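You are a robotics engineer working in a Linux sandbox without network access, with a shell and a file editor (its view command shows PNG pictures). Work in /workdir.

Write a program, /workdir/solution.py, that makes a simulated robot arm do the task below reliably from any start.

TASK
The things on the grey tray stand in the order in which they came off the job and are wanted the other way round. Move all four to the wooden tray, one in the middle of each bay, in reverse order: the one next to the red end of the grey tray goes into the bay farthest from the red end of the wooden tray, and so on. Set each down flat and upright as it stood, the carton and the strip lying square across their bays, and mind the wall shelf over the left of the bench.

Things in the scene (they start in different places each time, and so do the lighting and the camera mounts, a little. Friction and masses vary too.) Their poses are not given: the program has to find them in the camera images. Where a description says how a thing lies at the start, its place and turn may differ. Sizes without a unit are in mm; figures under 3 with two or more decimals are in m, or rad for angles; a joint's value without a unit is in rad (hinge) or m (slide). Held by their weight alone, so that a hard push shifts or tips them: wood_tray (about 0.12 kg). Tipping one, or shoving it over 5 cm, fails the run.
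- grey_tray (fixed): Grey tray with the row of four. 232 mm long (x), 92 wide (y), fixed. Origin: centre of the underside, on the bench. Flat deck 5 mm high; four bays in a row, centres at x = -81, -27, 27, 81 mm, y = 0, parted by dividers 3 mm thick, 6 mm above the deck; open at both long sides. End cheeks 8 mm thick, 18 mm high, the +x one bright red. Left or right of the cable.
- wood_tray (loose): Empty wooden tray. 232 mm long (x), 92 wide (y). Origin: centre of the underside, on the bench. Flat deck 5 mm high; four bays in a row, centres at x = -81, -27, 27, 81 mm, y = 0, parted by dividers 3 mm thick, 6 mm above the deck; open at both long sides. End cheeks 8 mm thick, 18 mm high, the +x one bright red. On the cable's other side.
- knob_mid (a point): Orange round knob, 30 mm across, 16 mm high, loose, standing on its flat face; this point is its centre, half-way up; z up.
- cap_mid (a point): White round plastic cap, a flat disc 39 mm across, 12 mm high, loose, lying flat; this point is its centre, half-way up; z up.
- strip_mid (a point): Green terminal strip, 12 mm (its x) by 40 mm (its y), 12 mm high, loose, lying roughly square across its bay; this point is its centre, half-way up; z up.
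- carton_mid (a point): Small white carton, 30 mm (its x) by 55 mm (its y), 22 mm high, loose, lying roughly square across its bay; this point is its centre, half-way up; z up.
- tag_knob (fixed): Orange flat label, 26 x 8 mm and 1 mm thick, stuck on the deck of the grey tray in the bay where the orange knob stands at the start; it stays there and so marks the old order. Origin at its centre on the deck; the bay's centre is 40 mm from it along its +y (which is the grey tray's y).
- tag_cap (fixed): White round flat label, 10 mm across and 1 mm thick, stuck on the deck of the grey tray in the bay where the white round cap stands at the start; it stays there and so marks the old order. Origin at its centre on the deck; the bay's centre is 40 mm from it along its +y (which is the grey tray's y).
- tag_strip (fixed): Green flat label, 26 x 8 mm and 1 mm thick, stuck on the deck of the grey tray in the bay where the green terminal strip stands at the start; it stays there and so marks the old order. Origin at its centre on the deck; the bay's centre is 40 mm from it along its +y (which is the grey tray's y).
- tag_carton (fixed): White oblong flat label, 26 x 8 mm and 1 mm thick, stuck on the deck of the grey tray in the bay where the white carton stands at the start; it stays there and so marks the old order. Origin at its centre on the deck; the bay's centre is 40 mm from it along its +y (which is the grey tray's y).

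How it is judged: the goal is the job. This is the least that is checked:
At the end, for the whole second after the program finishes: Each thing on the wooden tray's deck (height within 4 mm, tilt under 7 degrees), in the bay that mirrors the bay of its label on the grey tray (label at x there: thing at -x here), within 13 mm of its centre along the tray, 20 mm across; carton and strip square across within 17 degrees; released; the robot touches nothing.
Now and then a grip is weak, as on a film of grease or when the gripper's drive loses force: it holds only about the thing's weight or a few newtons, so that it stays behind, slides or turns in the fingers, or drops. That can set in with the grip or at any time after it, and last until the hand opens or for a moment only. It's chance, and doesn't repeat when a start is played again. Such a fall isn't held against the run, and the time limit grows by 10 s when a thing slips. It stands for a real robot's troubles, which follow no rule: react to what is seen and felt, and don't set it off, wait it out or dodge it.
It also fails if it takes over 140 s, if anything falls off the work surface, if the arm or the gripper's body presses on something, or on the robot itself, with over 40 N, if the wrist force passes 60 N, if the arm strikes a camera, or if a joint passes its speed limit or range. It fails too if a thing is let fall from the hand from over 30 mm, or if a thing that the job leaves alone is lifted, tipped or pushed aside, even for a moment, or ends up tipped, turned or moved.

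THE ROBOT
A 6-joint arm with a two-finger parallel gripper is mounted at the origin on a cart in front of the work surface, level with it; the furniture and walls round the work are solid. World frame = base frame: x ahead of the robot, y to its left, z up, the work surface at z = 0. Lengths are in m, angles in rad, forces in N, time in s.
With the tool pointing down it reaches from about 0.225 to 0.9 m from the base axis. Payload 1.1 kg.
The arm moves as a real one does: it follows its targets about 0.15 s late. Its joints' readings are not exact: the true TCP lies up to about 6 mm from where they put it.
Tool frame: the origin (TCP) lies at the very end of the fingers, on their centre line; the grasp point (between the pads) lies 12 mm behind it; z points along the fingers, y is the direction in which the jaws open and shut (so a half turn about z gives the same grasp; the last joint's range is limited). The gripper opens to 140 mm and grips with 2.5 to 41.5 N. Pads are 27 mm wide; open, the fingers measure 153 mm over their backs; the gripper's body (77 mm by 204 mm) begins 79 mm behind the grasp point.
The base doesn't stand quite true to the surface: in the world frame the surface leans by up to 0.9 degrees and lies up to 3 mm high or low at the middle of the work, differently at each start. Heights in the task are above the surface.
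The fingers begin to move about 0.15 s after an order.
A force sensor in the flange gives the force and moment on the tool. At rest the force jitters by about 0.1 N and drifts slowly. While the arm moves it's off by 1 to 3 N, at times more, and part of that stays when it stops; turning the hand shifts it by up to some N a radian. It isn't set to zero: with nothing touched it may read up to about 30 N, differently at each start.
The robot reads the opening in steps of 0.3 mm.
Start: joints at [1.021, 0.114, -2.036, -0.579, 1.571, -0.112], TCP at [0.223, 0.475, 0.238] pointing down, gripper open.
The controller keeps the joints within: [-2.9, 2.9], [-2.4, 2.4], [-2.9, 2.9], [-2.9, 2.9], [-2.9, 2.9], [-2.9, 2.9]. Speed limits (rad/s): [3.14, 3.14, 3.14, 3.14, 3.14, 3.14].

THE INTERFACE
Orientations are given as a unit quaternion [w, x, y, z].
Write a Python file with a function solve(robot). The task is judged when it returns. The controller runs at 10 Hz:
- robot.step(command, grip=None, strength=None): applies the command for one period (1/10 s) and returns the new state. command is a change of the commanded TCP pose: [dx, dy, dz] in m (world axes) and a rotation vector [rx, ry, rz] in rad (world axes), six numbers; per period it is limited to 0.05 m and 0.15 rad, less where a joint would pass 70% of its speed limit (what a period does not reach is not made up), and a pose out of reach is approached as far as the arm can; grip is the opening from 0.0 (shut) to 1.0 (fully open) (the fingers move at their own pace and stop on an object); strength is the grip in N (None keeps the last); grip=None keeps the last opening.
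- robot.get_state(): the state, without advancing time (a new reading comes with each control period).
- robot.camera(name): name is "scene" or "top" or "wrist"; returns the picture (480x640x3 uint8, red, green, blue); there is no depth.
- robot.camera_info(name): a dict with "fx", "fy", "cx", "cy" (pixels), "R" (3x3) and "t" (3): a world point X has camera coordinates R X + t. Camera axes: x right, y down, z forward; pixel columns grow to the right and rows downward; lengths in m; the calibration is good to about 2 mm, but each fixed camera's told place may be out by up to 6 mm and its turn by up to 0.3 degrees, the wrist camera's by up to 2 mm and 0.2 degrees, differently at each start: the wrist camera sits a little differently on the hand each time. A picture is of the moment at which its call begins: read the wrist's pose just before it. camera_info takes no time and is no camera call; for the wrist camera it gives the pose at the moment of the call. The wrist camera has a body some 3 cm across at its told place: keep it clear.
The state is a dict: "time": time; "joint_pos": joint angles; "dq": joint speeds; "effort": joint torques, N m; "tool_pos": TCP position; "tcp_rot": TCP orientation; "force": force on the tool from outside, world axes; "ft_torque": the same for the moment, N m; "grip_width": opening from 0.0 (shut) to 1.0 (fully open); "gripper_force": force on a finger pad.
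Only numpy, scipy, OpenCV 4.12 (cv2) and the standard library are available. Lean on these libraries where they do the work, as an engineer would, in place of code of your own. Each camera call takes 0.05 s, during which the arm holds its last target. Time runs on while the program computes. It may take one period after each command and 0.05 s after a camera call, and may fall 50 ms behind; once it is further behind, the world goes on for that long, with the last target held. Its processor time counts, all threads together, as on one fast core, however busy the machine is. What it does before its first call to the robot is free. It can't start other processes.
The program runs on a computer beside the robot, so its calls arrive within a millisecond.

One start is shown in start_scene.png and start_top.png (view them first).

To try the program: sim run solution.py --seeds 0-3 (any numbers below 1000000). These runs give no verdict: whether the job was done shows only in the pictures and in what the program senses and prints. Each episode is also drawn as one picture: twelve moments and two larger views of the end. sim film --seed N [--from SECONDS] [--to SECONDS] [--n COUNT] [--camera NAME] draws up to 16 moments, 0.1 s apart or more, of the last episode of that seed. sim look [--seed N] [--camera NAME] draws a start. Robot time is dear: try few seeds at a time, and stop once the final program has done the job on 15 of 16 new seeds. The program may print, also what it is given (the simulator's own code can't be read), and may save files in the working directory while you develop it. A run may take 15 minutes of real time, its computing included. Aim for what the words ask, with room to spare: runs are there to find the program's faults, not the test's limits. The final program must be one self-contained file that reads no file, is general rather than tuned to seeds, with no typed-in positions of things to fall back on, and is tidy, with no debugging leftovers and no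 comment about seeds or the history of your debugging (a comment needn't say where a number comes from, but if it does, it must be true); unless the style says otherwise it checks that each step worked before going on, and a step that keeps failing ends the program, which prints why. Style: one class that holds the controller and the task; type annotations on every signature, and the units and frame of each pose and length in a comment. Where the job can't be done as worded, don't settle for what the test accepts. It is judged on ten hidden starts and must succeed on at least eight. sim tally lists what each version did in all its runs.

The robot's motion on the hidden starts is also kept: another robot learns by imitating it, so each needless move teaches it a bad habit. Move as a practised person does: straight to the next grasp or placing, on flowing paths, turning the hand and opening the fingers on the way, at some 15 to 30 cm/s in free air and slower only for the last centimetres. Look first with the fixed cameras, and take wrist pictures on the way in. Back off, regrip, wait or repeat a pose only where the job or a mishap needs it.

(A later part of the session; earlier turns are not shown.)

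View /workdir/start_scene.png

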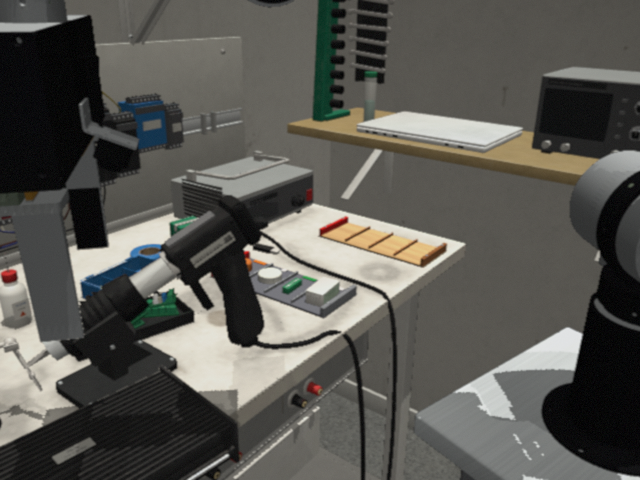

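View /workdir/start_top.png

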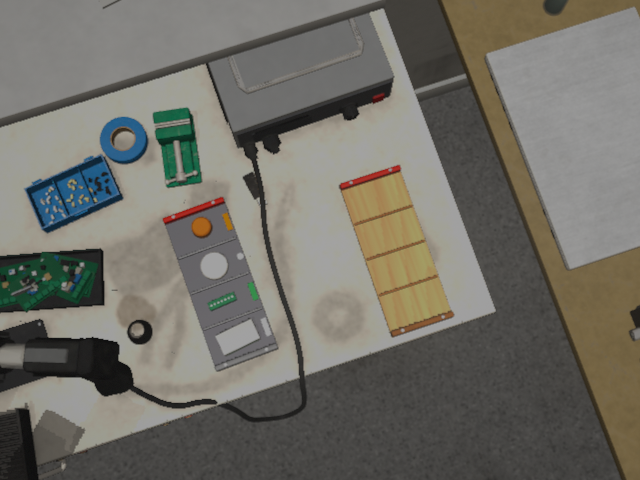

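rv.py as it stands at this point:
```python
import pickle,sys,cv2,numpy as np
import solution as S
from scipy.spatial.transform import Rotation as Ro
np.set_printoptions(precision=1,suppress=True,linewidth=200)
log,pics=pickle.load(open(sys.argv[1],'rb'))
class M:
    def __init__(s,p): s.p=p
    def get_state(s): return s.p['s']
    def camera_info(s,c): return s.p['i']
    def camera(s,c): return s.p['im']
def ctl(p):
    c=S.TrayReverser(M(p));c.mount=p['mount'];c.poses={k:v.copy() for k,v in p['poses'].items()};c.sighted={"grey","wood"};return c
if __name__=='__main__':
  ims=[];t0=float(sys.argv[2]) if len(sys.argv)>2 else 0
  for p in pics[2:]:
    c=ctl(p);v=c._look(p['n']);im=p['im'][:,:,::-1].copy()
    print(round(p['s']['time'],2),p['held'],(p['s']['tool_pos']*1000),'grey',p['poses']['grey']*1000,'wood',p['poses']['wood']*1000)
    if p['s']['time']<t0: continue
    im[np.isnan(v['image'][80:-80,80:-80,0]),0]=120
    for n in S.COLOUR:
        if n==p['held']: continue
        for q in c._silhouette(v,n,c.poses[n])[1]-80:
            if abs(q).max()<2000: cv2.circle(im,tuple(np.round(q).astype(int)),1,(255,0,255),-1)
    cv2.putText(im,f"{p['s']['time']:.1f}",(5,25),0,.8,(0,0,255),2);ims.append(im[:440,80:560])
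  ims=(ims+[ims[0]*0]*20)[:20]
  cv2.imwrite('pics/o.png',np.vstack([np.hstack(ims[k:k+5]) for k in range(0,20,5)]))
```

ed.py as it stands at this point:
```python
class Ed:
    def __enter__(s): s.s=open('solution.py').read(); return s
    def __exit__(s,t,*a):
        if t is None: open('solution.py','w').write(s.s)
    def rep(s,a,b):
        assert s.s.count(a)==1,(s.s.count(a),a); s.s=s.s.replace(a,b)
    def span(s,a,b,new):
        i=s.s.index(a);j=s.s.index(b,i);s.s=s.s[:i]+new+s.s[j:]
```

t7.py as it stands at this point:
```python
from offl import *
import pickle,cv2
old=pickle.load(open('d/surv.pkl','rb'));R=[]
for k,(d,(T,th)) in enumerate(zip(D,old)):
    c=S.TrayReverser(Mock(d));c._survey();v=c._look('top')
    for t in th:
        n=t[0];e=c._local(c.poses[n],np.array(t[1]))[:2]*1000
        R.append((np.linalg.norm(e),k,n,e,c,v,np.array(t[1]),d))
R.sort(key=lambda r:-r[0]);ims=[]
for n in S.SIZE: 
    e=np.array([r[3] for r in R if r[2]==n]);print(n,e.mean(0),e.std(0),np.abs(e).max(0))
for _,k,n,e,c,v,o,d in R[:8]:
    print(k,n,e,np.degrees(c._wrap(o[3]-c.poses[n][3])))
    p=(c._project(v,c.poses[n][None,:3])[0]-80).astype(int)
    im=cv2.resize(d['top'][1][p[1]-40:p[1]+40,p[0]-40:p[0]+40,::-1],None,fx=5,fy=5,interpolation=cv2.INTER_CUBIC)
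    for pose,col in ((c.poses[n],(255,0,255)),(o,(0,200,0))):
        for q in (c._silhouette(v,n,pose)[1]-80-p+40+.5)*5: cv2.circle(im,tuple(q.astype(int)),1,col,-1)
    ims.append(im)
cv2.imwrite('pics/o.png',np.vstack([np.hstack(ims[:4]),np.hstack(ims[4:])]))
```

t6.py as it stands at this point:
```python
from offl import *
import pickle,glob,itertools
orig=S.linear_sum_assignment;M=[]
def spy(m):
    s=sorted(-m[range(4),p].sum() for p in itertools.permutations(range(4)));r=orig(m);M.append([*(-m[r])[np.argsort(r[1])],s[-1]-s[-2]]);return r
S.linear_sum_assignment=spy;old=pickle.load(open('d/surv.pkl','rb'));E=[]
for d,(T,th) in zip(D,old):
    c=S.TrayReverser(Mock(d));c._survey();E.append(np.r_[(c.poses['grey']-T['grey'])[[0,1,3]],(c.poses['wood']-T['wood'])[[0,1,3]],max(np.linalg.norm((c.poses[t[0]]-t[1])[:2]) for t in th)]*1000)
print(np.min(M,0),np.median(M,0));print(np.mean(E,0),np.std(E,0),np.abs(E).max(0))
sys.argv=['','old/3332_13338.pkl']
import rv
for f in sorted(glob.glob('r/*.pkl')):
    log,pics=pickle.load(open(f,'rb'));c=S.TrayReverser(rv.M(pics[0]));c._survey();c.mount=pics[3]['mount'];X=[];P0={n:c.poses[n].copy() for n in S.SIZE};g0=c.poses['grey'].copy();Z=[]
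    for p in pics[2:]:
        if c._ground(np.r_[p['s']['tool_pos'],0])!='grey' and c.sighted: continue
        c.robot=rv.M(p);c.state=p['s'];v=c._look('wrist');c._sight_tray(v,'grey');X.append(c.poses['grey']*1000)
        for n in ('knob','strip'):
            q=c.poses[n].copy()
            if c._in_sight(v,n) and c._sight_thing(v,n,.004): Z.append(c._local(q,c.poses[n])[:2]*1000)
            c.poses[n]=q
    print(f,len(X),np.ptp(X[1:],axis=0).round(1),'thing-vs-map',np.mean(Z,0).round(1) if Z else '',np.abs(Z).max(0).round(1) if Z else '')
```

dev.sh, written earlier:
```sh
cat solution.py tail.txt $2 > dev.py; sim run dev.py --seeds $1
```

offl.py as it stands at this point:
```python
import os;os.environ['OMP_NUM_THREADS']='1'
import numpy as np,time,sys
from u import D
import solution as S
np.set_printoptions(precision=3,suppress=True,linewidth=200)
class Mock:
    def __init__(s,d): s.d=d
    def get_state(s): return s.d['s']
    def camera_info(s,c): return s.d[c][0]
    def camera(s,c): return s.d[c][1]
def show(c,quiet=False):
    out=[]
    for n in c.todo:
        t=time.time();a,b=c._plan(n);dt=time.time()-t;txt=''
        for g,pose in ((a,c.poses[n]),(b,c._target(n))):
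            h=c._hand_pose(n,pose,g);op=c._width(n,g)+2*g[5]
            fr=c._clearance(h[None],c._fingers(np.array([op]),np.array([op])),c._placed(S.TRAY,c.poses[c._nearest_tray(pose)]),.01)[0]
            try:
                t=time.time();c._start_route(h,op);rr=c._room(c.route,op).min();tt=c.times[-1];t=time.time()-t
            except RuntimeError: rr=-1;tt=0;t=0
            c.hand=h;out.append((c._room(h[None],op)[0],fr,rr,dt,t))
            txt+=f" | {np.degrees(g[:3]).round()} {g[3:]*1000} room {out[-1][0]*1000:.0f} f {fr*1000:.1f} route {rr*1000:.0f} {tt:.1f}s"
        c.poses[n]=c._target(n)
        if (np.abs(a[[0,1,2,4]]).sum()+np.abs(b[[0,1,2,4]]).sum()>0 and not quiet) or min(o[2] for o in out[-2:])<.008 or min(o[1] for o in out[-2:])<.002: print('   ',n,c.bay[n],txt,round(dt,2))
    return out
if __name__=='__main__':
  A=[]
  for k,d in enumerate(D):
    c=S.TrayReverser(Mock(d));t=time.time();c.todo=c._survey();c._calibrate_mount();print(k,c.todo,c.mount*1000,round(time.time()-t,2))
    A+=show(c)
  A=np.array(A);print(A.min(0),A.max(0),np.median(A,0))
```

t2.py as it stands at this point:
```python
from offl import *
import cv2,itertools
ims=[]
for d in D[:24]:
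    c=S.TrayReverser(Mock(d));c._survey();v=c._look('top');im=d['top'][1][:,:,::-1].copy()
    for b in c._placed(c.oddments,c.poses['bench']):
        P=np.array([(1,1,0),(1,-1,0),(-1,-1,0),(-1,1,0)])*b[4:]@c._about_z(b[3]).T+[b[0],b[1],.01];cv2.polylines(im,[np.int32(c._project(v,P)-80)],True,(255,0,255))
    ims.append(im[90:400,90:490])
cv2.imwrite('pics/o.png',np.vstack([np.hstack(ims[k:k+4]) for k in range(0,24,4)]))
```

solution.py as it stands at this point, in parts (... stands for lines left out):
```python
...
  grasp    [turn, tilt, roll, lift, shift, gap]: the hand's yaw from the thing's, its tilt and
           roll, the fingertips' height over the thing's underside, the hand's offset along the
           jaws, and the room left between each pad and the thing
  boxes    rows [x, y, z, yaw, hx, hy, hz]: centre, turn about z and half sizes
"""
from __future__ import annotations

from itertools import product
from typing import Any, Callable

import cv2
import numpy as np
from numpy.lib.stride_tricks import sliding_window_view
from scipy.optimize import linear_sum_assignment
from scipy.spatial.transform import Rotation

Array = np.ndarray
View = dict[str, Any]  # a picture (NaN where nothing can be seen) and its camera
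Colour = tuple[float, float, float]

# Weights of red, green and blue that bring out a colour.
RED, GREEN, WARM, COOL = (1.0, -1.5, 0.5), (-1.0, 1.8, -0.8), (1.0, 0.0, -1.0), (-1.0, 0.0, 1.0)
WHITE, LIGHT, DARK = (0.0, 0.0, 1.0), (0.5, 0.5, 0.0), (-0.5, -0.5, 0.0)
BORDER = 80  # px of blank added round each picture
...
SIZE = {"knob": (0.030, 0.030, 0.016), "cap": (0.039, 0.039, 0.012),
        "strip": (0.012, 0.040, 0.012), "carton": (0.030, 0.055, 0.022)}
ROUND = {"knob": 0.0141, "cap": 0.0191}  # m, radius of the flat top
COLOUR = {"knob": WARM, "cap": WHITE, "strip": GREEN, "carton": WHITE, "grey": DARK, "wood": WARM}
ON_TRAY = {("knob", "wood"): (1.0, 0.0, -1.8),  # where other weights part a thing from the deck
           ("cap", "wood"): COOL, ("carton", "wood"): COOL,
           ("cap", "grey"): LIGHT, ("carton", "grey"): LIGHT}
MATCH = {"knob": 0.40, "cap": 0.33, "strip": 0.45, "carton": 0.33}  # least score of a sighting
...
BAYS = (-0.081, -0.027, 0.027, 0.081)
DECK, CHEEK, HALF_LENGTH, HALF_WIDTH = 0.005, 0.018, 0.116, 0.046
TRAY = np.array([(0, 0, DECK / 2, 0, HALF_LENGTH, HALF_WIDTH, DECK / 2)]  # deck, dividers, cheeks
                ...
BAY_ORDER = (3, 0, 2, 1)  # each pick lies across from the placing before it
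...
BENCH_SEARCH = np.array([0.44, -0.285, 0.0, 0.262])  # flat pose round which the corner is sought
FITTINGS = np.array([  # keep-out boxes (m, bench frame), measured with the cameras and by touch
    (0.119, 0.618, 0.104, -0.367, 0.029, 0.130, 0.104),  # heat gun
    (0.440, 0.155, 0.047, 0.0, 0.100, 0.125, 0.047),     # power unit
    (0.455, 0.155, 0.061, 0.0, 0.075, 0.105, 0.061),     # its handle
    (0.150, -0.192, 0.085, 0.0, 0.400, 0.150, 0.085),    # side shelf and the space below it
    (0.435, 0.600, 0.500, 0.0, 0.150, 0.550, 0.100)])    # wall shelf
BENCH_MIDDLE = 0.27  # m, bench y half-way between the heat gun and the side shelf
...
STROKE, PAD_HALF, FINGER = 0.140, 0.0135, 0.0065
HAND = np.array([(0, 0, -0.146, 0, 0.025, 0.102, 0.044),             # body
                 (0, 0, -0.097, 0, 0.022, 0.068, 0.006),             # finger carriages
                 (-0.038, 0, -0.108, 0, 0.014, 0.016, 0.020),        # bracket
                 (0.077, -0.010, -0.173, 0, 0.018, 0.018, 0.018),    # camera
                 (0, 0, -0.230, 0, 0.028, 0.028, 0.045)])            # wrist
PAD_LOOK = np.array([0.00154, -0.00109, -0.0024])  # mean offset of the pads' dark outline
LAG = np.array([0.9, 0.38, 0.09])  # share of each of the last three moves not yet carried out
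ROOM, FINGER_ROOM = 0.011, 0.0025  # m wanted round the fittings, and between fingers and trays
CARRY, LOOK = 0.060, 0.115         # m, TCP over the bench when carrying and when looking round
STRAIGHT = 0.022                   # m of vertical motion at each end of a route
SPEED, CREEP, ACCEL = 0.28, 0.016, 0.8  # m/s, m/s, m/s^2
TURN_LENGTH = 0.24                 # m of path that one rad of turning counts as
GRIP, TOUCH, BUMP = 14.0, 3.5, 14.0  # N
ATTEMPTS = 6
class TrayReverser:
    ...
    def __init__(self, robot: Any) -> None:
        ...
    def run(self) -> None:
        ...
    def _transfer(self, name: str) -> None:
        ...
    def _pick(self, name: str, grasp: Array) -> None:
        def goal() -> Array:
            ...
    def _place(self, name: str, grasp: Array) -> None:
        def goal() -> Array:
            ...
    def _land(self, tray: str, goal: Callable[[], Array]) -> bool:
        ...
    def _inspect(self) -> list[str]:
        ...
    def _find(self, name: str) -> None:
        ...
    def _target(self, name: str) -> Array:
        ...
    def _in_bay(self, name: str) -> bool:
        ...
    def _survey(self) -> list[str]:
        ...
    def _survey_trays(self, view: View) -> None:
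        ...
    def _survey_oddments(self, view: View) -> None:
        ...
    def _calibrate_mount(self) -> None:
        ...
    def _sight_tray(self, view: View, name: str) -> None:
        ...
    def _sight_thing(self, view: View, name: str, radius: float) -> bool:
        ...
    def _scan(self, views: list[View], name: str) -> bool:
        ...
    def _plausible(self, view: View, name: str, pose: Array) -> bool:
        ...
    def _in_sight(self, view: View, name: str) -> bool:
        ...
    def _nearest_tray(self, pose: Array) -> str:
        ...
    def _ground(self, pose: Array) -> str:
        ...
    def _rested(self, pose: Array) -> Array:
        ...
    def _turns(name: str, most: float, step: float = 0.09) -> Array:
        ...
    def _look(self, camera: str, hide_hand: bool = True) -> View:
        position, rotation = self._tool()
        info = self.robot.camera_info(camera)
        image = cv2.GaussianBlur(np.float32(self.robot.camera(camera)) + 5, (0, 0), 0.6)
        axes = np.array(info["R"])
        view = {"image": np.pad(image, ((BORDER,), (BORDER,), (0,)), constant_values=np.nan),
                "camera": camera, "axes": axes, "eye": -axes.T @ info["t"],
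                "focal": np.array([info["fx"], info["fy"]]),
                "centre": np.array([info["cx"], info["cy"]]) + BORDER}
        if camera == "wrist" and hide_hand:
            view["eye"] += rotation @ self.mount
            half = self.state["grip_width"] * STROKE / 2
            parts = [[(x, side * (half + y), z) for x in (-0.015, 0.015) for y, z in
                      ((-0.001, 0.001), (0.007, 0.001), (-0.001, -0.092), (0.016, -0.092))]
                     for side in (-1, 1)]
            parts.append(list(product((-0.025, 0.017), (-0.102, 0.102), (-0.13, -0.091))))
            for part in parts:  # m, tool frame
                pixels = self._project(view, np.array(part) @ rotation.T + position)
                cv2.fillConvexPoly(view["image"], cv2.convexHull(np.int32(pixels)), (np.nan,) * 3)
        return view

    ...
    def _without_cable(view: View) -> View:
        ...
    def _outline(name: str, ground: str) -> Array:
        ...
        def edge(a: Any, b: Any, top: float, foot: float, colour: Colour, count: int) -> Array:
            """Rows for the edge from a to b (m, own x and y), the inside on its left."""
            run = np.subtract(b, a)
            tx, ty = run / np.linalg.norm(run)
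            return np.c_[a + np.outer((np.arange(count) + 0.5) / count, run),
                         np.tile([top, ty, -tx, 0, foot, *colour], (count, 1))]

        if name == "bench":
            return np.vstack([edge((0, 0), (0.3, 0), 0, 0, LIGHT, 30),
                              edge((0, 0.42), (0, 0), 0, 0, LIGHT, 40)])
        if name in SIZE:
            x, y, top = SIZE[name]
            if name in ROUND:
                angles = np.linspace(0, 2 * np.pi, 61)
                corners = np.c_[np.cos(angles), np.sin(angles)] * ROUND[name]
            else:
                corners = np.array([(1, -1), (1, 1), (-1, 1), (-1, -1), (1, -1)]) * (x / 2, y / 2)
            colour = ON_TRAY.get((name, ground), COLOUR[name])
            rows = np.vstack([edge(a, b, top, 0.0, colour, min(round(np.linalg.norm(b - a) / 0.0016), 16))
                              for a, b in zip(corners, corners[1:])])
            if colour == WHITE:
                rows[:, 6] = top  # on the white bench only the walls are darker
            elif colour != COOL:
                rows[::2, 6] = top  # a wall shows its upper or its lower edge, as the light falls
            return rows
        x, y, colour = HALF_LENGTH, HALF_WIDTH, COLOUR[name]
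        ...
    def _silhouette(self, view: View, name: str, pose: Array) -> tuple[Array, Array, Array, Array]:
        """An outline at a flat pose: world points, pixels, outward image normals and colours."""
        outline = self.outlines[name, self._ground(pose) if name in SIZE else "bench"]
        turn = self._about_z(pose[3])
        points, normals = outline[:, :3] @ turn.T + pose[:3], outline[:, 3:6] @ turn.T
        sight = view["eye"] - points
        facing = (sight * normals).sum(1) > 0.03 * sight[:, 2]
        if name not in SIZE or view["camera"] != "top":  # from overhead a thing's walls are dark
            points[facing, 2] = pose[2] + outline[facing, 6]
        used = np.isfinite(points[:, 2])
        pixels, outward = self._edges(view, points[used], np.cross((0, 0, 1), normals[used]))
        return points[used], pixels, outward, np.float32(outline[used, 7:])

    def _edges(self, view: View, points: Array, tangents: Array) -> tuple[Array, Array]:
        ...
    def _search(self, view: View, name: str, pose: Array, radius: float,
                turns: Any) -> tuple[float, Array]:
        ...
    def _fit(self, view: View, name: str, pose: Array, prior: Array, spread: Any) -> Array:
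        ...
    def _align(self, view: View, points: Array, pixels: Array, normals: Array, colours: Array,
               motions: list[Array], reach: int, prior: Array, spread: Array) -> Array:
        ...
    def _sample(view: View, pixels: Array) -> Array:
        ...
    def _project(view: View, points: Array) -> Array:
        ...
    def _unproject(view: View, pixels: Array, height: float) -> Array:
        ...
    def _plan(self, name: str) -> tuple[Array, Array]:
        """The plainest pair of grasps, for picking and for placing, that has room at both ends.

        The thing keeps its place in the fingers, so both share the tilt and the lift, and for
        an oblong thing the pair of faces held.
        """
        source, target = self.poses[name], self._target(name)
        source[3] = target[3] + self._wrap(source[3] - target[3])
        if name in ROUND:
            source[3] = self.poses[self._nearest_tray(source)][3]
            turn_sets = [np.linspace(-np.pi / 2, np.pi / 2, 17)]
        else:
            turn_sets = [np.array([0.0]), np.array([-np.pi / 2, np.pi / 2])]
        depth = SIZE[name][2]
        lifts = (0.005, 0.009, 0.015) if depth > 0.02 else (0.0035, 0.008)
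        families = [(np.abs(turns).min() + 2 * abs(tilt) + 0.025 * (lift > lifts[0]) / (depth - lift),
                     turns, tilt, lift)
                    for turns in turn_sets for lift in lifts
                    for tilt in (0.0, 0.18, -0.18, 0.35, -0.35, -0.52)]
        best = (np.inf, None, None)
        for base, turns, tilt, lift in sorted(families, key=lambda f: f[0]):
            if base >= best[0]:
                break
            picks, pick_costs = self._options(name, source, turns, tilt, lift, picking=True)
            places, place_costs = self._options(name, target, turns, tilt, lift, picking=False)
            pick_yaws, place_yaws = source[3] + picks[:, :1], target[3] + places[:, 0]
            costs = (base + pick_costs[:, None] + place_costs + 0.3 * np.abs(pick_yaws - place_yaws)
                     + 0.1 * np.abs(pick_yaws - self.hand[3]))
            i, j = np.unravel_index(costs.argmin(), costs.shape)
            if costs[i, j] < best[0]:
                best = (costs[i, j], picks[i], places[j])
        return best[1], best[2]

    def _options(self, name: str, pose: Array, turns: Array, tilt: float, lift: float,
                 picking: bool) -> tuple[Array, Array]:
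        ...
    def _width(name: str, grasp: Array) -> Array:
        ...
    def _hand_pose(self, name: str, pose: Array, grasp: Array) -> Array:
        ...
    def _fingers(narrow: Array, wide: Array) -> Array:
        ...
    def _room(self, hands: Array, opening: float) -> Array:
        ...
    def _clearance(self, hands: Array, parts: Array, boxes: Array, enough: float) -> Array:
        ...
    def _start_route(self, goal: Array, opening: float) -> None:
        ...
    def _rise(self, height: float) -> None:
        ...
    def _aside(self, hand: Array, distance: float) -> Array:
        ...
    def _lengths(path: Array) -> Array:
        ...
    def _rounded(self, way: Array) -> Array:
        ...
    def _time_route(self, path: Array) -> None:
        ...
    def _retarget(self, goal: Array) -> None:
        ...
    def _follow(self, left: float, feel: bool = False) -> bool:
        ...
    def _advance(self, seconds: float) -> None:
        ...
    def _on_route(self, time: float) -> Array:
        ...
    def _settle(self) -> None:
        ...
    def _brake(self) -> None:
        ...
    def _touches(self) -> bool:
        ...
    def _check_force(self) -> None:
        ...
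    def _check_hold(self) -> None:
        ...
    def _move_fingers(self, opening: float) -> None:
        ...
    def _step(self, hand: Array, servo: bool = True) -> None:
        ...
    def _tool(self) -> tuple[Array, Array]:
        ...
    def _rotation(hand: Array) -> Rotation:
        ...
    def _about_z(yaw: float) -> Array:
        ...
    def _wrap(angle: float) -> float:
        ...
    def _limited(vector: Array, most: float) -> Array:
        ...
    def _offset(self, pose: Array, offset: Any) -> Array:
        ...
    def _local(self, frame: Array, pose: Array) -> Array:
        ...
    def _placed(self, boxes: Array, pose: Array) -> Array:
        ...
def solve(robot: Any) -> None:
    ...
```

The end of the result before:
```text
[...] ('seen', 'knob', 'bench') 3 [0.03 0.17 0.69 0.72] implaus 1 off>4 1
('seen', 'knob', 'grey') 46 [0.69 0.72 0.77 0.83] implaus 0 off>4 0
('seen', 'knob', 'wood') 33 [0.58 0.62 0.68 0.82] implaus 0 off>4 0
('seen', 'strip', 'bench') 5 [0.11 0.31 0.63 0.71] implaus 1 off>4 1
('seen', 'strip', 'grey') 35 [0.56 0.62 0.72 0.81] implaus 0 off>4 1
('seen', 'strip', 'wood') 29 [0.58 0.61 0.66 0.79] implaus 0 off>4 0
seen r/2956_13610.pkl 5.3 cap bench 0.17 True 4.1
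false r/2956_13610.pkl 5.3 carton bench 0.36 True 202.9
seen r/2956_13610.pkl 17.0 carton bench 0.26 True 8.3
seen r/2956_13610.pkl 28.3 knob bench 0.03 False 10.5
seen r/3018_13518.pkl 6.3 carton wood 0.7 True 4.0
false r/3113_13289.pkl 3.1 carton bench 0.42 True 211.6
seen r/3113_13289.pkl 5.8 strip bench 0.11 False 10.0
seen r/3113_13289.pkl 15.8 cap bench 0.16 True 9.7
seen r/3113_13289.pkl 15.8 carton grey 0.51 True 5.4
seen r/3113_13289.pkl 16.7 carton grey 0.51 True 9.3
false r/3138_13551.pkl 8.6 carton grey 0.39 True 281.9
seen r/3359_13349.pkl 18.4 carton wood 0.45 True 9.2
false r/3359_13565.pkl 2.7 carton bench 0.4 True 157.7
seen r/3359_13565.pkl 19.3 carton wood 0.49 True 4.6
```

```bash
cd /workdir && cat > t9.py <<'E'
import os;os.environ['OMP_NUM_THREADS']='1'
import sys,glob,pickle
files=sorted(glob.glob('r/*.pkl'));sys.argv=['',files[0]]
from rv import *
ims=[];n='carton'
for f in files:
    log,pics=pickle.load(open(f,'rb'))
    for p in pics[2:]:
        if p['held']: continue
        c=ctl(p);v=c._look('wrist');true=c.poses[n].copy()
        if not c._in_sight(v,n) or c._ground(true)=='bench': continue
        res=[]
        for mode in range(3):
            o=c.outlines[n,c._ground(true)];keep=o.copy()
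            if mode==1:o[:,6]=o[:,2]
            if mode==2:o[:,6]=0
            sc,q=c._search(v,n,c._rested(true),.012,c._turns(n,.27));q=c._fit(v,n,q,q,(.01,.01,1e-5,.2));res.append((sc,q));o[:]=keep
        print(f,round(p['s']['time'],1),c._ground(true),*[f"| {s:.2f} {c._local(true,q)[:2]*1000}" for s,q in res])
        if np.linalg.norm((res[0][1]-true)[:2])>.0035 or np.linalg.norm((res[0][1]-res[1][1])[:2])>.003:
            pp=(c._project(v,true[None,:3]+(0,0,.01))[0]-80).astype(int);I=np.pad(p['im'][:,:,::-1],((80,),(80,),(0,)))
            im=cv2.resize(I[pp[1]:pp[1]+160,pp[0]:pp[0]+160],None,fx=2,fy=2)
            for pose,col in ((res[0][1],(255,0,255)),(true,(0,200,0))):
                for q in (c._silhouette(v,n,pose)[1]-pp+.5)*2: cv2.circle(im,tuple(q.astype(int)),1,col,-1)
            cv2.putText(im,f"{f[2:6]} {p['s']['time']:.1f}",(5,20),0,.6,(0,0,255),2);ims.append(im)
ims=(ims+[ims[0]*0]*20)[:20]
cv2.imwrite('pics/o.png',np.vstack([np.hstack(ims[k:k+5]) for k in range(0,20,5)]))
E
python3 t9.py
```

View /workdir/pics/o.png

```text
r/2956_13610.pkl 6.1 grey | 0.56 [-2.4 -2.9] | 0.65 [-2.4 -2.5] | 0.47 [-2.3 -2.9]
r/2956_13610.pkl 12.6 grey | 0.59 [-1.3 -0.2] | 0.64 [-1.  -0.2] | 0.58 [-2.1 -0.2]
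r/2956_13610.pkl 18.0 grey | 0.49 [-0.  -0.1] | 0.49 [-0.1 -0.1] | 0.49 [-0.  -0.1]
r/2956_13610.pkl 20.2 grey | 0.38 [1.2 4.2] | 0.42 [1.2 4.2] | 0.33 [1.2 4.1]
r/2956_13610.pkl 24.0 wood | 0.64 [-0. -0.] | 0.39 [-0.  -6.1] | 0.64 [-0. -0.]
r/2956_13610.pkl 28.3 wood | 0.60 [-0.9 -1.4] | 0.35 [ 6.4 -1.4] | 0.60 [-0.9 -1.4]
r/2956_13610.pkl 37.3 wood | 0.63 [-1.3 -1.2] | 0.34 [-0.1 -1.4] | 0.63 [-1.3 -1.2]
r/2956_13610.pkl 43.3 wood | 0.63 [-1.2 -0.3] | 0.44 [-1.2 -0.3] | 0.63 [-1.2 -0.3]
r/2956_13610.pkl 44.2 wood | 0.61 [0. 0.] | 0.42 [-0.1 -0. ] | 0.61 [0. 0.]
r/2963_13581.pkl 6.9 grey | 0.35 [-2.5 -1.4] | 0.66 [-2.5 -1.4] | 0.49 [-7.3 -9.2]
r/2963_13581.pkl 12.6 grey | 0.56 [-1.6 -0.3] | 0.60 [-1.6 -0.3] | 0.57 [-1.6 -1.6]
r/2963_13581.pkl 16.1 grey | 0.35 [-2.1 -0.5] | 0.65 [-2.1 -0.5] | 0.47 [-6.5 -9.3]
r/2963_13581.pkl 19.3 grey | 0.72 [-1.6 -0.3] | 0.72 [-1.6 -0.3] | 0.72 [-1.6 -0.3]
r/2963_13581.pkl 32.5 grey | 0.45 [-1.7 -0.4] | 0.62 [-1.7 -0.4] | 0.50 [-6.  -0.4]
r/2963_13581.pkl 45.5 grey | 0.75 [ 1. 11.] | 0.76 [ 1. 11.] | 0.74 [ 0.7 11. ]
r/2963_13581.pkl 46.9 grey | 0.61 [0. 0.] | 0.70 [0.1 0. ] | 0.60 [ 0.7 -0.2]
r/2963_13581.pkl 48.3 grey | 0.53 [-0.   0.7] | 0.69 [-0.   0.7] | 0.53 [-2.1  0.7]
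r/2963_13581.pkl 57.7 wood | 0.62 [ 0. -0.] | 0.52 [ 0.  -0.3] | 0.62 [ 0. -0.]
r/2963_13581.pkl 58.6 wood | 0.64 [ 0. -0.] | 0.51 [-0.1 -0.3] | 0.64 [ 0. -0.]
r/3018_13518.pkl 2.4 grey | 0.51 [-0. -0.] | 0.73 [-0.   0.1] | 0.50 [-1.5 -5.4]
r/3018_13518.pkl 2.7 grey | 0.55 [4.4 0.1] | 0.62 [4.4 0.1] | 0.64 [-0.5  0.2]
r/3018_13518.pkl 6.3 wood | 0.70 [4.1 0.1] | 0.43 [4.4 0.1] | 0.70 [4.1 0.1]
r/3018_13518.pkl 6.9 wood | 0.67 [ 3.8 -0.1] | 0.40 [8.1 3.3] | 0.67 [ 3.8 -0.1]
r/3072_13579.pkl 8.2 grey | 0.46 [-3.   0.6] | 0.61 [-3.   0.6] | 0.54 [-2.1 -9. ]
r/3072_13579.pkl 22.9 grey | 0.53 [-2.8  0.4] | 0.70 [-2.8  0.4] | 0.39 [-2.8  0.4]
r/3072_13579.pkl 30.4 grey | 0.64 [-0. -0.] | 0.64 [-0. -0.] | 0.64 [-0. -0.]
r/3072_13579.pkl 32.7 grey | 0.29 [0.6 5.1] | 0.32 [ 0.6 -3.4] | 0.38 [0.7 5.1]
r/3072_13579.pkl 36.3 wood | 0.70 [-0. -0.] | 0.59 [-0. -0.] | 0.70 [-0. -0.]
r/3072_13579.pkl 41.6 wood | 0.68 [-0.8  0.1] | 0.43 [-0.6  0. ] | 0.68 [-0.8  0.1]
r/3072_13579.pkl 47.2 wood | 0.64 [-2.1 -0.1] | 0.39 [-2.2 -0.2] | 0.64 [-2.1 -0.1]
r/3072_13579.pkl 48.2 wood | 0.70 [ 0. -0.] | 0.44 [ 0.1 -0.1] | 0.70 [ 0. -0.]
r/3113_13289.pkl 5.8 grey | 0.46 [-0.6 -0.5] | 0.52 [-0.6 -0.5] | 0.41 [-0.5 -0.5]
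r/3113_13289.pkl 6.6 grey | 0.46 [-0.7 -0.3] | 0.55 [-0.7 -0.3] | 0.48 [-6.1 -3.4]
r/3113_13289.pkl 12.5 grey | 0.77 [-0.6  0. ] | 0.77 [-0.6  0. ] | 0.77 [-0.6  0. ]
r/3113_13289.pkl 14.9 grey | 0.42 [-1.4 -0.5] | 0.68 [-1.3 -0.5] | 0.52 [-11.1 -13.6]
r/3113_13289.pkl 15.8 grey | 0.51 [-0.8 -5.1] | 0.60 [-0.8 -0.3] | 0.61 [-1.7 -6.7]
r/3113_13289.pkl 16.7 grey | 0.51 [ -0.7 -10.3] | 0.63 [-0.6 -0.5] | 0.67 [  0.6 -10.2]
r/3113_13289.pkl 17.7 grey | 0.71 [-0.8  0. ] | 0.77 [-0.7  0. ] | 0.70 [-0.7  0. ]
r/3113_13289.pkl 27.4 grey | 0.51 [ -5.6 -12.5] | 0.56 [ -0.4 -11.1] | 0.64 [ -5.8 -12.5]
r/3113_13289.pkl 31.6 grey | 0.49 [-4.2  0.2] | 0.48 [-0.5  0.1] | 0.52 [-4.4 -0.8]
r/3113_13289.pkl 34.8 grey | 0.47 [0.  3.4] | 0.63 [-0.   3.4] | 0.53 [-1.8  0. ]
r/3113_13289.pkl 35.9 grey | 0.54 [-0.1  3.6] | 0.57 [-0.1  3.6] | 0.53 [-0.3  3.6]
r/3113_13289.pkl 39.5 wood | 0.67 [ 0. -0.] | 0.50 [-0.  0.] | 0.67 [ 0. -0.]
r/3113_13289.pkl 40.5 wood | 0.66 [0. 0.] | 0.52 [-5.1 -0.1] | 0.66 [0. 0.]
r/3138_13551.pkl 3.0 grey | 0.75 [-0. -0.] | 0.78 [0.  0.1] | 0.72 [-0.1 -0.1]
r/3138_13551.pkl 3.4 grey | 0.76 [-0.   0.1] | 0.76 [-0.1  0.1] | 0.74 [ 0.  -0.1]
r/3138_13551.pkl 7.2 wood | 0.50 [-0.   0.2] | 0.34 [-6.8  0.2] | 0.50 [-0.   0.2]
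r/3138_13551.pkl 18.8 wood | 0.53 [-0.   0.9] | 0.22 [-4.7  6.5] | 0.53 [-0.   0.9]
r/3182_13648.pkl 2.3 grey | 0.38 [-7.1 -4. ] | 0.48 [-1.7 -0.7] | 0.58 [-7.9 -4.1]
r/3182_13648.pkl 2.7 grey | 0.38 [-2.8 -0.4] | 0.55 [-2.7 -0.4] | 0.37 [-7.2 -0.6]
r/3182_13648.pkl 13.9 grey | 0.42 [-2.  -0.5] | 0.57 [-2.  -0.5] | 0.41 [ 3.4 -0.2]
r/3182_13648.pkl 16.1 grey | 0.49 [-2.  -0.3] | 0.66 [-2.  -0.3] | 0.48 [-2.4  6.4]
r/3182_13648.pkl 17.0 grey | 0.49 [-0.9 -0.1] | 0.55 [-1.8 -0.5] | 0.54 [-0.1 -0.4]
r/3182_13648.pkl 24.0 grey | 0.50 [-0.  0.] | 0.74 [5.2 0.1] | 0.66 [-0.2  1.5]
r/3182_13648.pkl 24.5 grey | 0.51 [1.1 0.3] | 0.65 [5.4 0.2] | 0.59 [1.1 0.3]
r/3182_13648.pkl 28.0 wood | 0.68 [0. 0.] | 0.51 [0.2 0. ] | 0.68 [0. 0.]
r/3182_13648.pkl 36.8 wood | 0.70 [0. 0.] | 0.50 [ 8.3 -0.1] | 0.70 [0. 0.]
r/3199_13396.pkl 2.5 grey | 0.50 [-0.1  0.1] | 0.69 [-0.  0.] | 0.56 [-0.4 -4.6]
r/3199_13396.pkl 2.8 grey | 0.61 [-0.  -0.1] | 0.72 [-0. -0.] | 0.53 [-4.3 -0.1]
r/3199_13396.pkl 6.2 wood | 0.70 [-0.1  0.1] | 0.47 [-0.1  0.1] | 0.70 [-0.1  0.1]
r/3199_13396.pkl 6.8 wood | 0.69 [ 0.  -0.3] | 0.41 [6.5 2.7] | 0.69 [ 0.  -0.3]
r/3332_13338.pkl 12.7 grey | 0.51 [0.  0.1] | 0.68 [ 4.8 -0.1] | 0.49 [0.  0.2]
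r/3332_13338.pkl 12.9 grey | 0.56 [-0.  0.] | 0.73 [ 6.6 -0. ] | 0.64 [0. 1.]
r/3332_13338.pkl 16.5 wood | 0.73 [-0.1  0.2] | 0.50 [-0.1  0.2] | 0.73 [-0.1  0.2]
r/3332_13338.pkl 17.2 wood | 0.67 [-0.3  0. ] | 0.53 [-0.1  0. ] | 0.67 [-0.3  0. ]
r/3332_13338.pkl 17.3 wood | 0.68 [-0.2  0. ] | 0.52 [-0.1  0.1] | 0.68 [-0.2  0. ]
r/3332_13338.pkl 17.6 wood | 0.67 [-0.1  0.1] | 0.52 [-0.1  0.1] | 0.67 [-0.1  0.1]
r/3332_13338.pkl 20.4 wood | 0.61 [0.3 0.2] | 0.44 [0.4 0.2] | 0.61 [0.3 0.2]
r/3332_13338.pkl 21.1 wood | 0.69 [ 0.7 -1.5] | 0.40 [ 0.8 -1.6] | 0.69 [ 0.7 -1.5]
r/3332_13338.pkl 25.6 wood | 0.68 [ 1.8 -1. ] | 0.50 [ 1.9 -0.9] | 0.68 [ 1.8 -1. ]
r/3332_13338.pkl 29.4 wood | 0.68 [ 1.5 -0.3] | 0.62 [ 1.7 -0.3] | 0.68 [ 1.5 -0.3]
r/3332_13338.pkl 30.2 wood | 0.69 [0. 0.] | 0.69 [0. 0.] | 0.69 [0. 0.]
r/3359_13349.pkl 3.4 grey | 0.55 [-0.6  0.7] | 0.71 [-0.6  0.7] | 0.55 [-0.6  0.7]
r/3359_13349.pkl 3.7 grey | 0.49 [-0.8  1. ] | 0.71 [-0.8  0.9] | 0.45 [-0.8  1.1]
r/3359_13349.pkl 14.7 grey | 0.56 [ 0. -0.] | 0.71 [ 0. -0.] | 0.52 [-5.7 -0. ]
r/3359_13349.pkl 15.0 grey | 0.46 [-0.1  0.1] | 0.69 [-0.  0.] | 0.36 [-2.6  6.8]
r/3359_13349.pkl 18.4 wood | 0.45 [-0.   7.9] | 0.41 [-0.1 -6.5] | 0.45 [-0.   7.9]
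r/3359_13565.pkl 7.2 grey | 0.56 [ -1.  -12.7] | 0.58 [-1.2 -1.8] | 0.69 [ -0.8 -12.7]
r/3359_13565.pkl 7.5 grey | 0.57 [-0.4 -5.8] | 0.60 [-0.4 -1.9] | 0.62 [-0.4 -5.5]
r/3359_13565.pkl 16.1 grey | 0.37 [-0.1  1.1] | 0.50 [4.4 4.3] | 0.51 [-0.2  1.2]
r/3359_13565.pkl 19.3 wood | 0.49 [4.7 0.2] | 0.36 [-2.6  0.1] | 0.49 [4.7 0.2]
r/3359_13565.pkl 20.1 wood | 0.69 [-0.2 -0. ] | 0.50 [-0.2 -0. ] | 0.69 [-0.2 -0. ]
```

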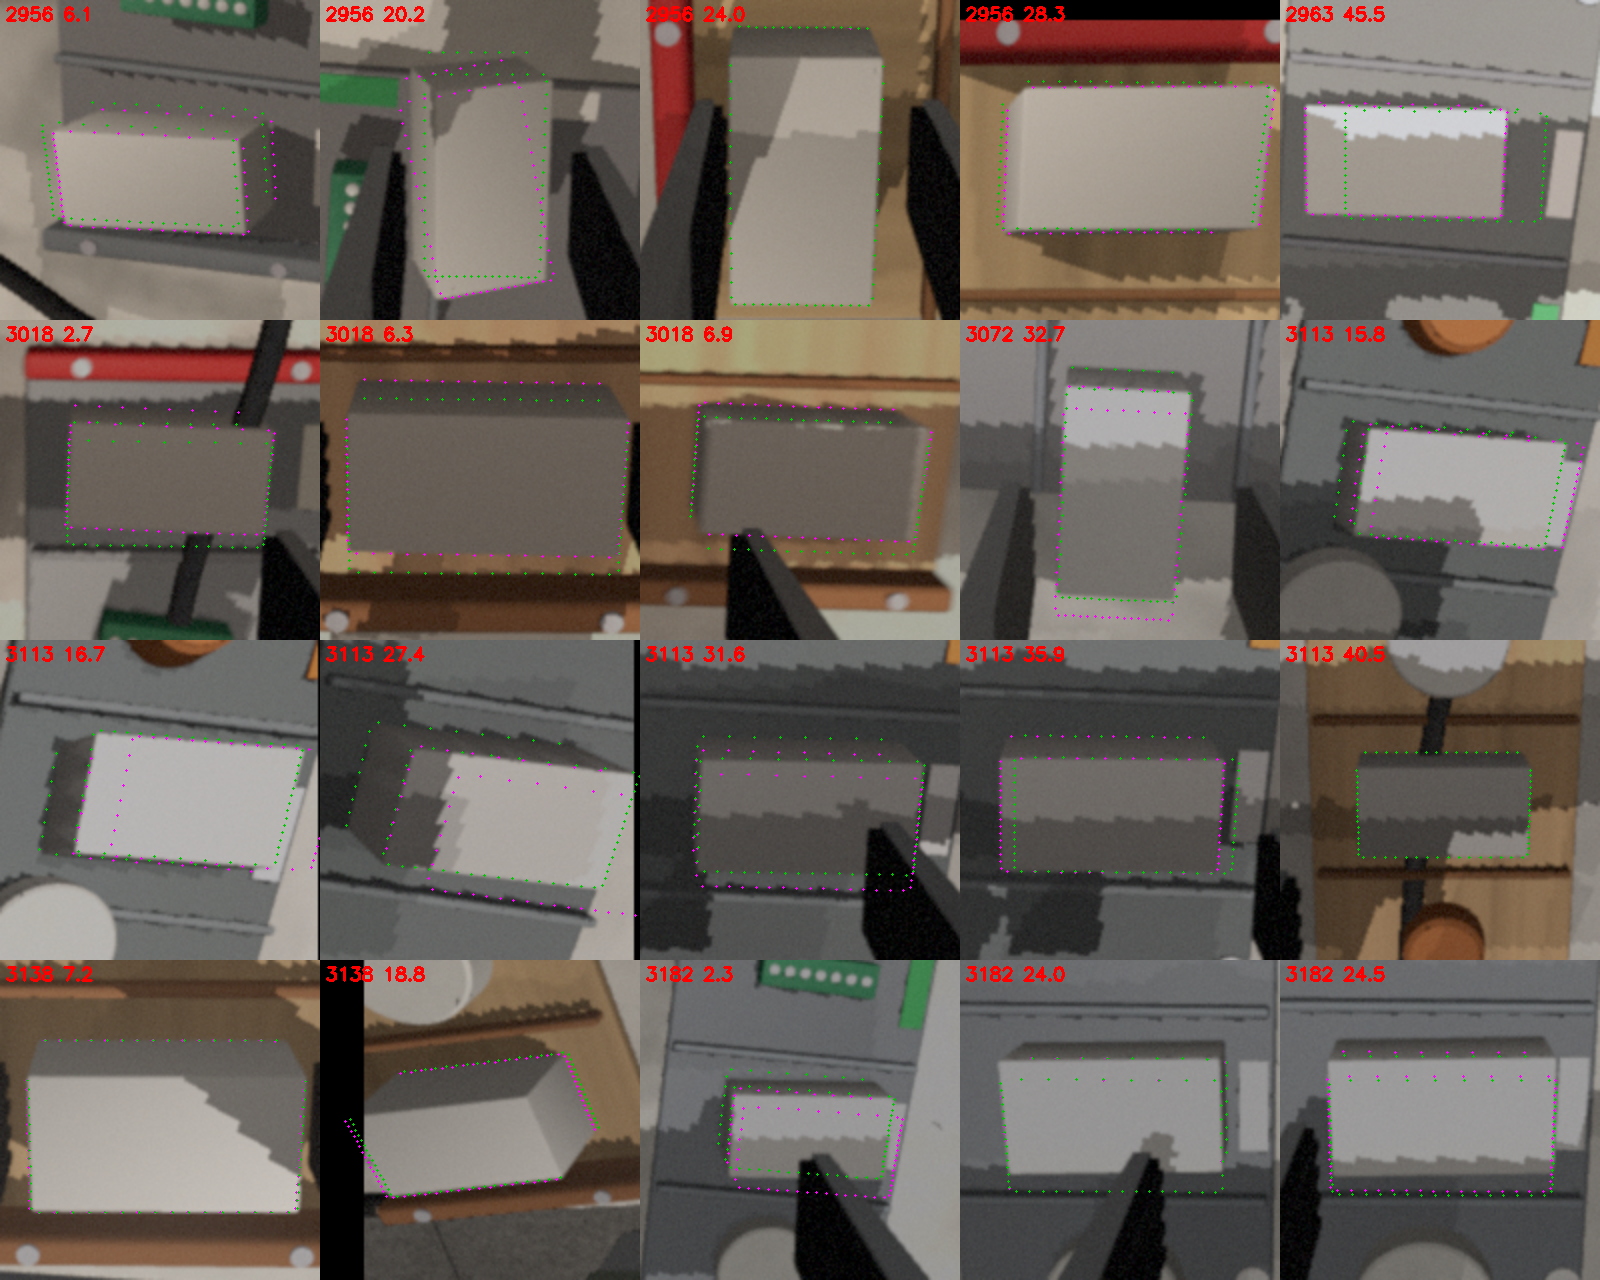

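```bash
cd /workdir && python3 - <<'E'
from ed import Ed
with Ed() as e:
    e.rep('''View = dict[str, Any]''','''View = dict[str, Array]''')
    e.rep('''"camera": camera, "axes": axes,''','''"axes": axes,''')
    e.rep('''        if name not in SIZE or view["camera"] != "top":  # from overhead a thing's walls are dark
            points[facing, 2] = pose[2] + outline[facing, 6]
''','''        points[facing, 2] = pose[2] + outline[facing, 6]
''')
    e.span('''            rows = np.vstack([edge(a, b, top, 0.0''','''            return rows
''','''            rows = np.vstack([edge(a, b, top, 0.0, colour, min(round(math.dist(a, b) / 0.0016), 16))
                              for a, b in zip(corners, corners[1:])])
            if COLOUR[name] != WHITE:
                rows[::2, 6] = top  # a wall shows its upper or its lower edge, as the light falls
            elif ground != "wood":
                rows[:, 6] = top  # a white thing's walls are as grey as the ground
''')
    e.rep('from itertools import product\n','import math\nfrom itertools import product\n')
E
python3 t7.py | head -4; python3 t6.py | head -2; python3 t3.py; awk 'length>100{print FILENAME": "FNR": "length": "$0}' solution.py
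```

```text
knob [0.019 0.005] [0.709 1.119] [1.377 1.675]
cap [0.214 0.071] [0.403 0.594] [0.97  1.226]
strip [-0.086  0.06 ] [0.065 0.155] [0.232 0.338]
carton [-0.02  -0.023] [0.068 0.062] [0.31  0.206]
[0.83  0.559 0.787 0.66  0.386] [0.877 0.742 0.822 0.736 0.664]
[-0.113 -0.02   0.112 -1.641 -0.334 -0.08   1.314] [0.739 0.223 1.572 1.077 0.282 3.224 0.18 ] [ 1.873  0.654  4.093  3.58   1.183 11.044  1.676]
('false', 'carton', 'bench') 3 [0.36 0.37 0.4  0.42] implaus 0 off>4 3
('none', 'cap', '') 24 [0. 0. 0. 0.] implaus 24 off>4 0
('none', 'carton', '') 29 [0. 0. 0. 0.] implaus 29 off>4 0
('none', 'knob', '') 27 [0. 0. 0. 0.] implaus 27 off>4 0
('none', 'strip', '') 25 [0. 0. 0. 0.] implaus 25 off>4 0
('seen', 'cap', 'bench') 6 [0.16 0.16 0.57 0.65] implaus 0 off>4 2
('seen', 'cap', 'grey') 41 [0.62 0.65 0.7  0.78] implaus 0 off>4 0
('seen', 'cap', 'wood') 33 [0.38 0.5  0.61 0.7 ] implaus 0 off>4 0
('seen', 'carton', 'bench') 1 [0.26 0.26 0.26 0.26] implaus 0 off>4 1
('seen', 'carton', 'grey') 37 [0.42 0.5  0.64 0.78] implaus 0 off>4 8
('seen', 'carton', 'wood') 27 [0.45 0.52 0.67 0.73] implaus 0 off>4 3
('seen', 'knob', 'bench') 3 [0.03 0.17 0.69 0.72] implaus 1 off>4 1
('seen', 'knob', 'grey') 46 [0.69 0.72 0.77 0.83] implaus 0 off>4 0
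('seen', 'knob', 'wood') 33 [0.58 0.62 0.68 0.82] implaus 0 off>4 0
('seen', 'strip', 'bench') 5 [0.11 0.31 0.63 0.71] implaus 1 off>4 1
('seen', 'strip', 'grey') 35 [0.56 0.62 0.72 0.81] implaus 0 off>4 1
('seen', 'strip', 'wood') 29 [0.58 0.61 0.66 0.79] implaus 0 off>4 0
seen r/2956_13610.pkl 5.3 cap bench 0.17 True 4.1
false r/2956_13610.pkl 5.3 carton bench 0.36 True 202.9
seen r/2956_13610.pkl 17.0 carton bench 0.26 True 8.3
seen r/2956_13610.pkl 28.3 knob bench 0.03 False 10.5
seen r/3018_13518.pkl 6.3 carton wood 0.7 True 4.0
false r/3113_13289.pkl 3.1 carton bench 0.42 True 211.6
seen r/3113_13289.pkl 5.8 strip bench 0.11 False 10.0
seen r/3113_13289.pkl 15.8 cap bench 0.16 True 9.7
seen r/3182_13648.pkl 24.0 carton grey 0.74 True 5.3
seen r/3359_13349.pkl 18.4 carton wood 0.45 True 9.2
false r/3359_13565.pkl 2.7 carton bench 0.4 True 157.7
seen r/3359_13565.pkl 19.3 carton wood 0.49 True 4.6
solution.py: 221: 101:             hands = np.array([self._aside(above, distance) for distance in np.arange(0, 0.16, 0.03)])
solution.py: 300: 101:                 boxes.append([*self._local(bench, pose), np.radians(angle) - bench[3], *half, 0.017])
solution.py: 592: 102:         families = [(np.abs(turns).min() + 2 * abs(tilt) + 0.025 * (lift > lifts[0]) / (depth - lift),
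solution.py: 630: 104:         costs += 3000 * (FINGER_ROOM - self._clearance(hands, fingers, np.vstack(clutter), FINGER_ROOM))
solution.py: 645: 101:         ahead = np.clip(0.02 * tilt, -0.007, 0.007)  # brings a tilted pad's low corner to the middle
solution.py: 716: 101:             self._time_route(self._rounded(np.array([self.hand, self.hand + (0, 0, lift, 0, 0, 0)])))
solution.py: 856: 105:         return np.array(state["tool_pos"]), Rotation.from_quat(np.roll(state["tcp_rot"], -1)).as_matrix()
```

```bash
cd /workdir && python3 - <<'E'
from ed import Ed
with Ed() as e:
    e.rep('''np.array([self._aside(above, distance) for distance in np.arange(0, 0.16, 0.03)])''','''np.array([self._aside(above, way) for way in np.arange(0, 0.16, 0.03)])''')
    e.rep('''                boxes.append([*self._local(bench, pose), np.radians(angle) - bench[3], *half, 0.017])
''','''                yaw = np.radians(angle) - bench[3]
                boxes.append([*self._local(bench, pose), yaw, *half, 0.017])
''')
    e.span('''        families = [''','''        best = (np.inf, None, None)''','''        tilts = (0.0, 0.18, -0.18, 0.35, -0.35, -0.52)
        families = []
        for turns, tilt, lift in product(turn_sets, tilts, lifts):
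            shallow = 0.025 * (lift > lifts[0]) / (depth - lift)
            families.append((np.abs(turns).min() + 2 * abs(tilt) + shallow, turns, tilt, lift))
''')
    e.rep('''        costs += 3000 * (FINGER_ROOM - self._clearance(hands, fingers, np.vstack(clutter), FINGER_ROOM))
''','''        finger_room = self._clearance(hands, fingers, np.vstack(clutter), FINGER_ROOM)
        costs += 3000 * (FINGER_ROOM - finger_room)
''')
    e.rep('''# brings a tilted pad's low corner to the middle''','''# centres a tilted pad's low corner''')
    e.rep('''            self._time_route(self._rounded(np.array([self.hand, self.hand + (0, 0, lift, 0, 0, 0)])))
''','''            self._time_route(self._rounded(self.hand + np.outer((0, lift), (0, 0, 1, 0, 0, 0))))
''')
    e.rep('''        return np.array(state["tool_pos"]), Rotation.from_quat(np.roll(state["tcp_rot"], -1)).as_matrix()
''','''        rotation = Rotation.from_quat(np.roll(state["tcp_rot"], -1))
        return np.array(state["tool_pos"]), rotation.as_matrix()
''')
E
awk 'length>100' solution.py; wc -l solution.py; mkdir -p old2; mv r/*.pkl old2/; sh dev.sh 3,23,15
```

```text
899 solution.py
seed 3: ran (28.73 s, 0.18 s of it while the program computed)
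  peaks (forces smoothed over 0.04 s; joint_speed as a share of its limit): {'wrist_N': 13.28, 'joint_speed': 0.4}
  printed:
    0.0 strip -0.081 [ 90. -20.  -3.] [4. 0. 7.] -> [-90. -20.   0.] [4. 0. 7.]
    9.4 knob 0.081 [0. 0. 0.] [4. 0. 7.] -> [0. 0. 0.] [4. 0. 7.]
        touch place dz 1.1 F [-0.9 -0.4  5.9]
    15.4 cap -0.027 [  0. -20.   0.] [4. 0. 7.] -> [-22. -20.   0.] [4. 0. 7.]
        touch place dz -0.5 F [-1.6 -1.8  7.6]
    21.0 carton 0.027 [0. 0. 0.] [5. 0. 7.] -> [0. 0. 0.] [5. 0. 7.]
        touch place dz 1.4 F [-3.2 -1.3 11. ]
    Done
    knob [2.7 1.2] 0  carton [-0.2  1. ] -0  cap [3.4 0.6] 0  strip [ 4.7 -6.2] 0
    r/3007_13502.pkl
seed 23: ran (24.68 s, 0.23 s of it while the program computed)
  peaks (forces smoothed over 0.04 s; joint_speed as a share of its limit): {'wrist_N': 13.32, 'joint_speed': 0.39}
  printed:
    0.0 cap -0.081 [0. 0. 0.] [4. 0. 7.] -> [0. 0. 0.] [4. 0. 7.]
        touch place dz -0.2 F [-2.8  0.7 10.1]
    6.4 carton 0.081 [-90. -20.  -3.] [15.  0.  7.] -> [-90. -20.   0.] [15.  0.  3.]
        touch place dz -0.6 F [-2.9  0.   8.5]
    12.1 knob -0.027 [0. 0. 0.] [4. 0. 7.] -> [0. 0. 0.] [4. 0. 7.]
        touch place dz -2.1 F [-3.   0.8 10.4]
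    17.6 strip 0.027 [  0. -10.   0.] [4. 0. 7.] -> [  0. -10.   0.] [4. 0. 7.]
        touch place dz -0.8 F [-2.6  0.8  9.8]
    Done
    carton [ 0.6 -4.2] -1  strip [ 2.1 -0.9] -1  knob [ 2.7 -0.3] 0  cap [-1.3 -0.2] 0
    r/2956_13610.pkl
seed 15: ran (25.06 s, 0.11 s of it while the program computed)
  peaks (forces smoothed over 0.04 s; joint_speed as a share of its limit): {'wrist_N': 12.68, 'joint_speed': 0.42}
  printed:
    0.0 cap -0.081 [0. 0. 0.] [4. 0. 7.] -> [0. 0. 0.] [4. 0. 7.]
        touch place dz 2.8 F [-2.   0.9  7.7]
    6.2 strip 0.081 [-90.   0.   0.] [4. 0. 7.] -> [-90.   0.   0.] [4. 0. 7.]
        touch place dz 5.7 F [-3.4  1.4 11.7]
        touch PICK dz 5.7 F [-1.   1.   5.2]
    12.0 carton -0.027 [0. 0. 0.] [5. 0. 7.] -> [0. 0. 0.] [5. 0. 7.]
        touch place dz 4.0 F [-2.7  1.5  7.3]
        touch PICK dz 4.0 F [-2.6  1.7  8. ]
    17.5 knob 0.027 [0. 0. 0.] [4. 0. 7.] -> [0. 0. 0.] [4. 0. 7.]
        touch place dz 1.1 F [-1.   0.7  4.1]
    Done
    strip [ 3.1 -2.6] 0  knob [ 1.9 -1.6] 0  carton [ 0.4 -1.4] 0  cap [-4.9 -3.6] 0
    r/2958_13262.pkl
seed 3 drawn, picture: /workdir/pics/film_56_3.png
seed 15 drawn, picture: /workdir/pics/film_56_15.png
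seed 23 drawn, picture: /workdir/pics/film_56_23.png
3 run
```

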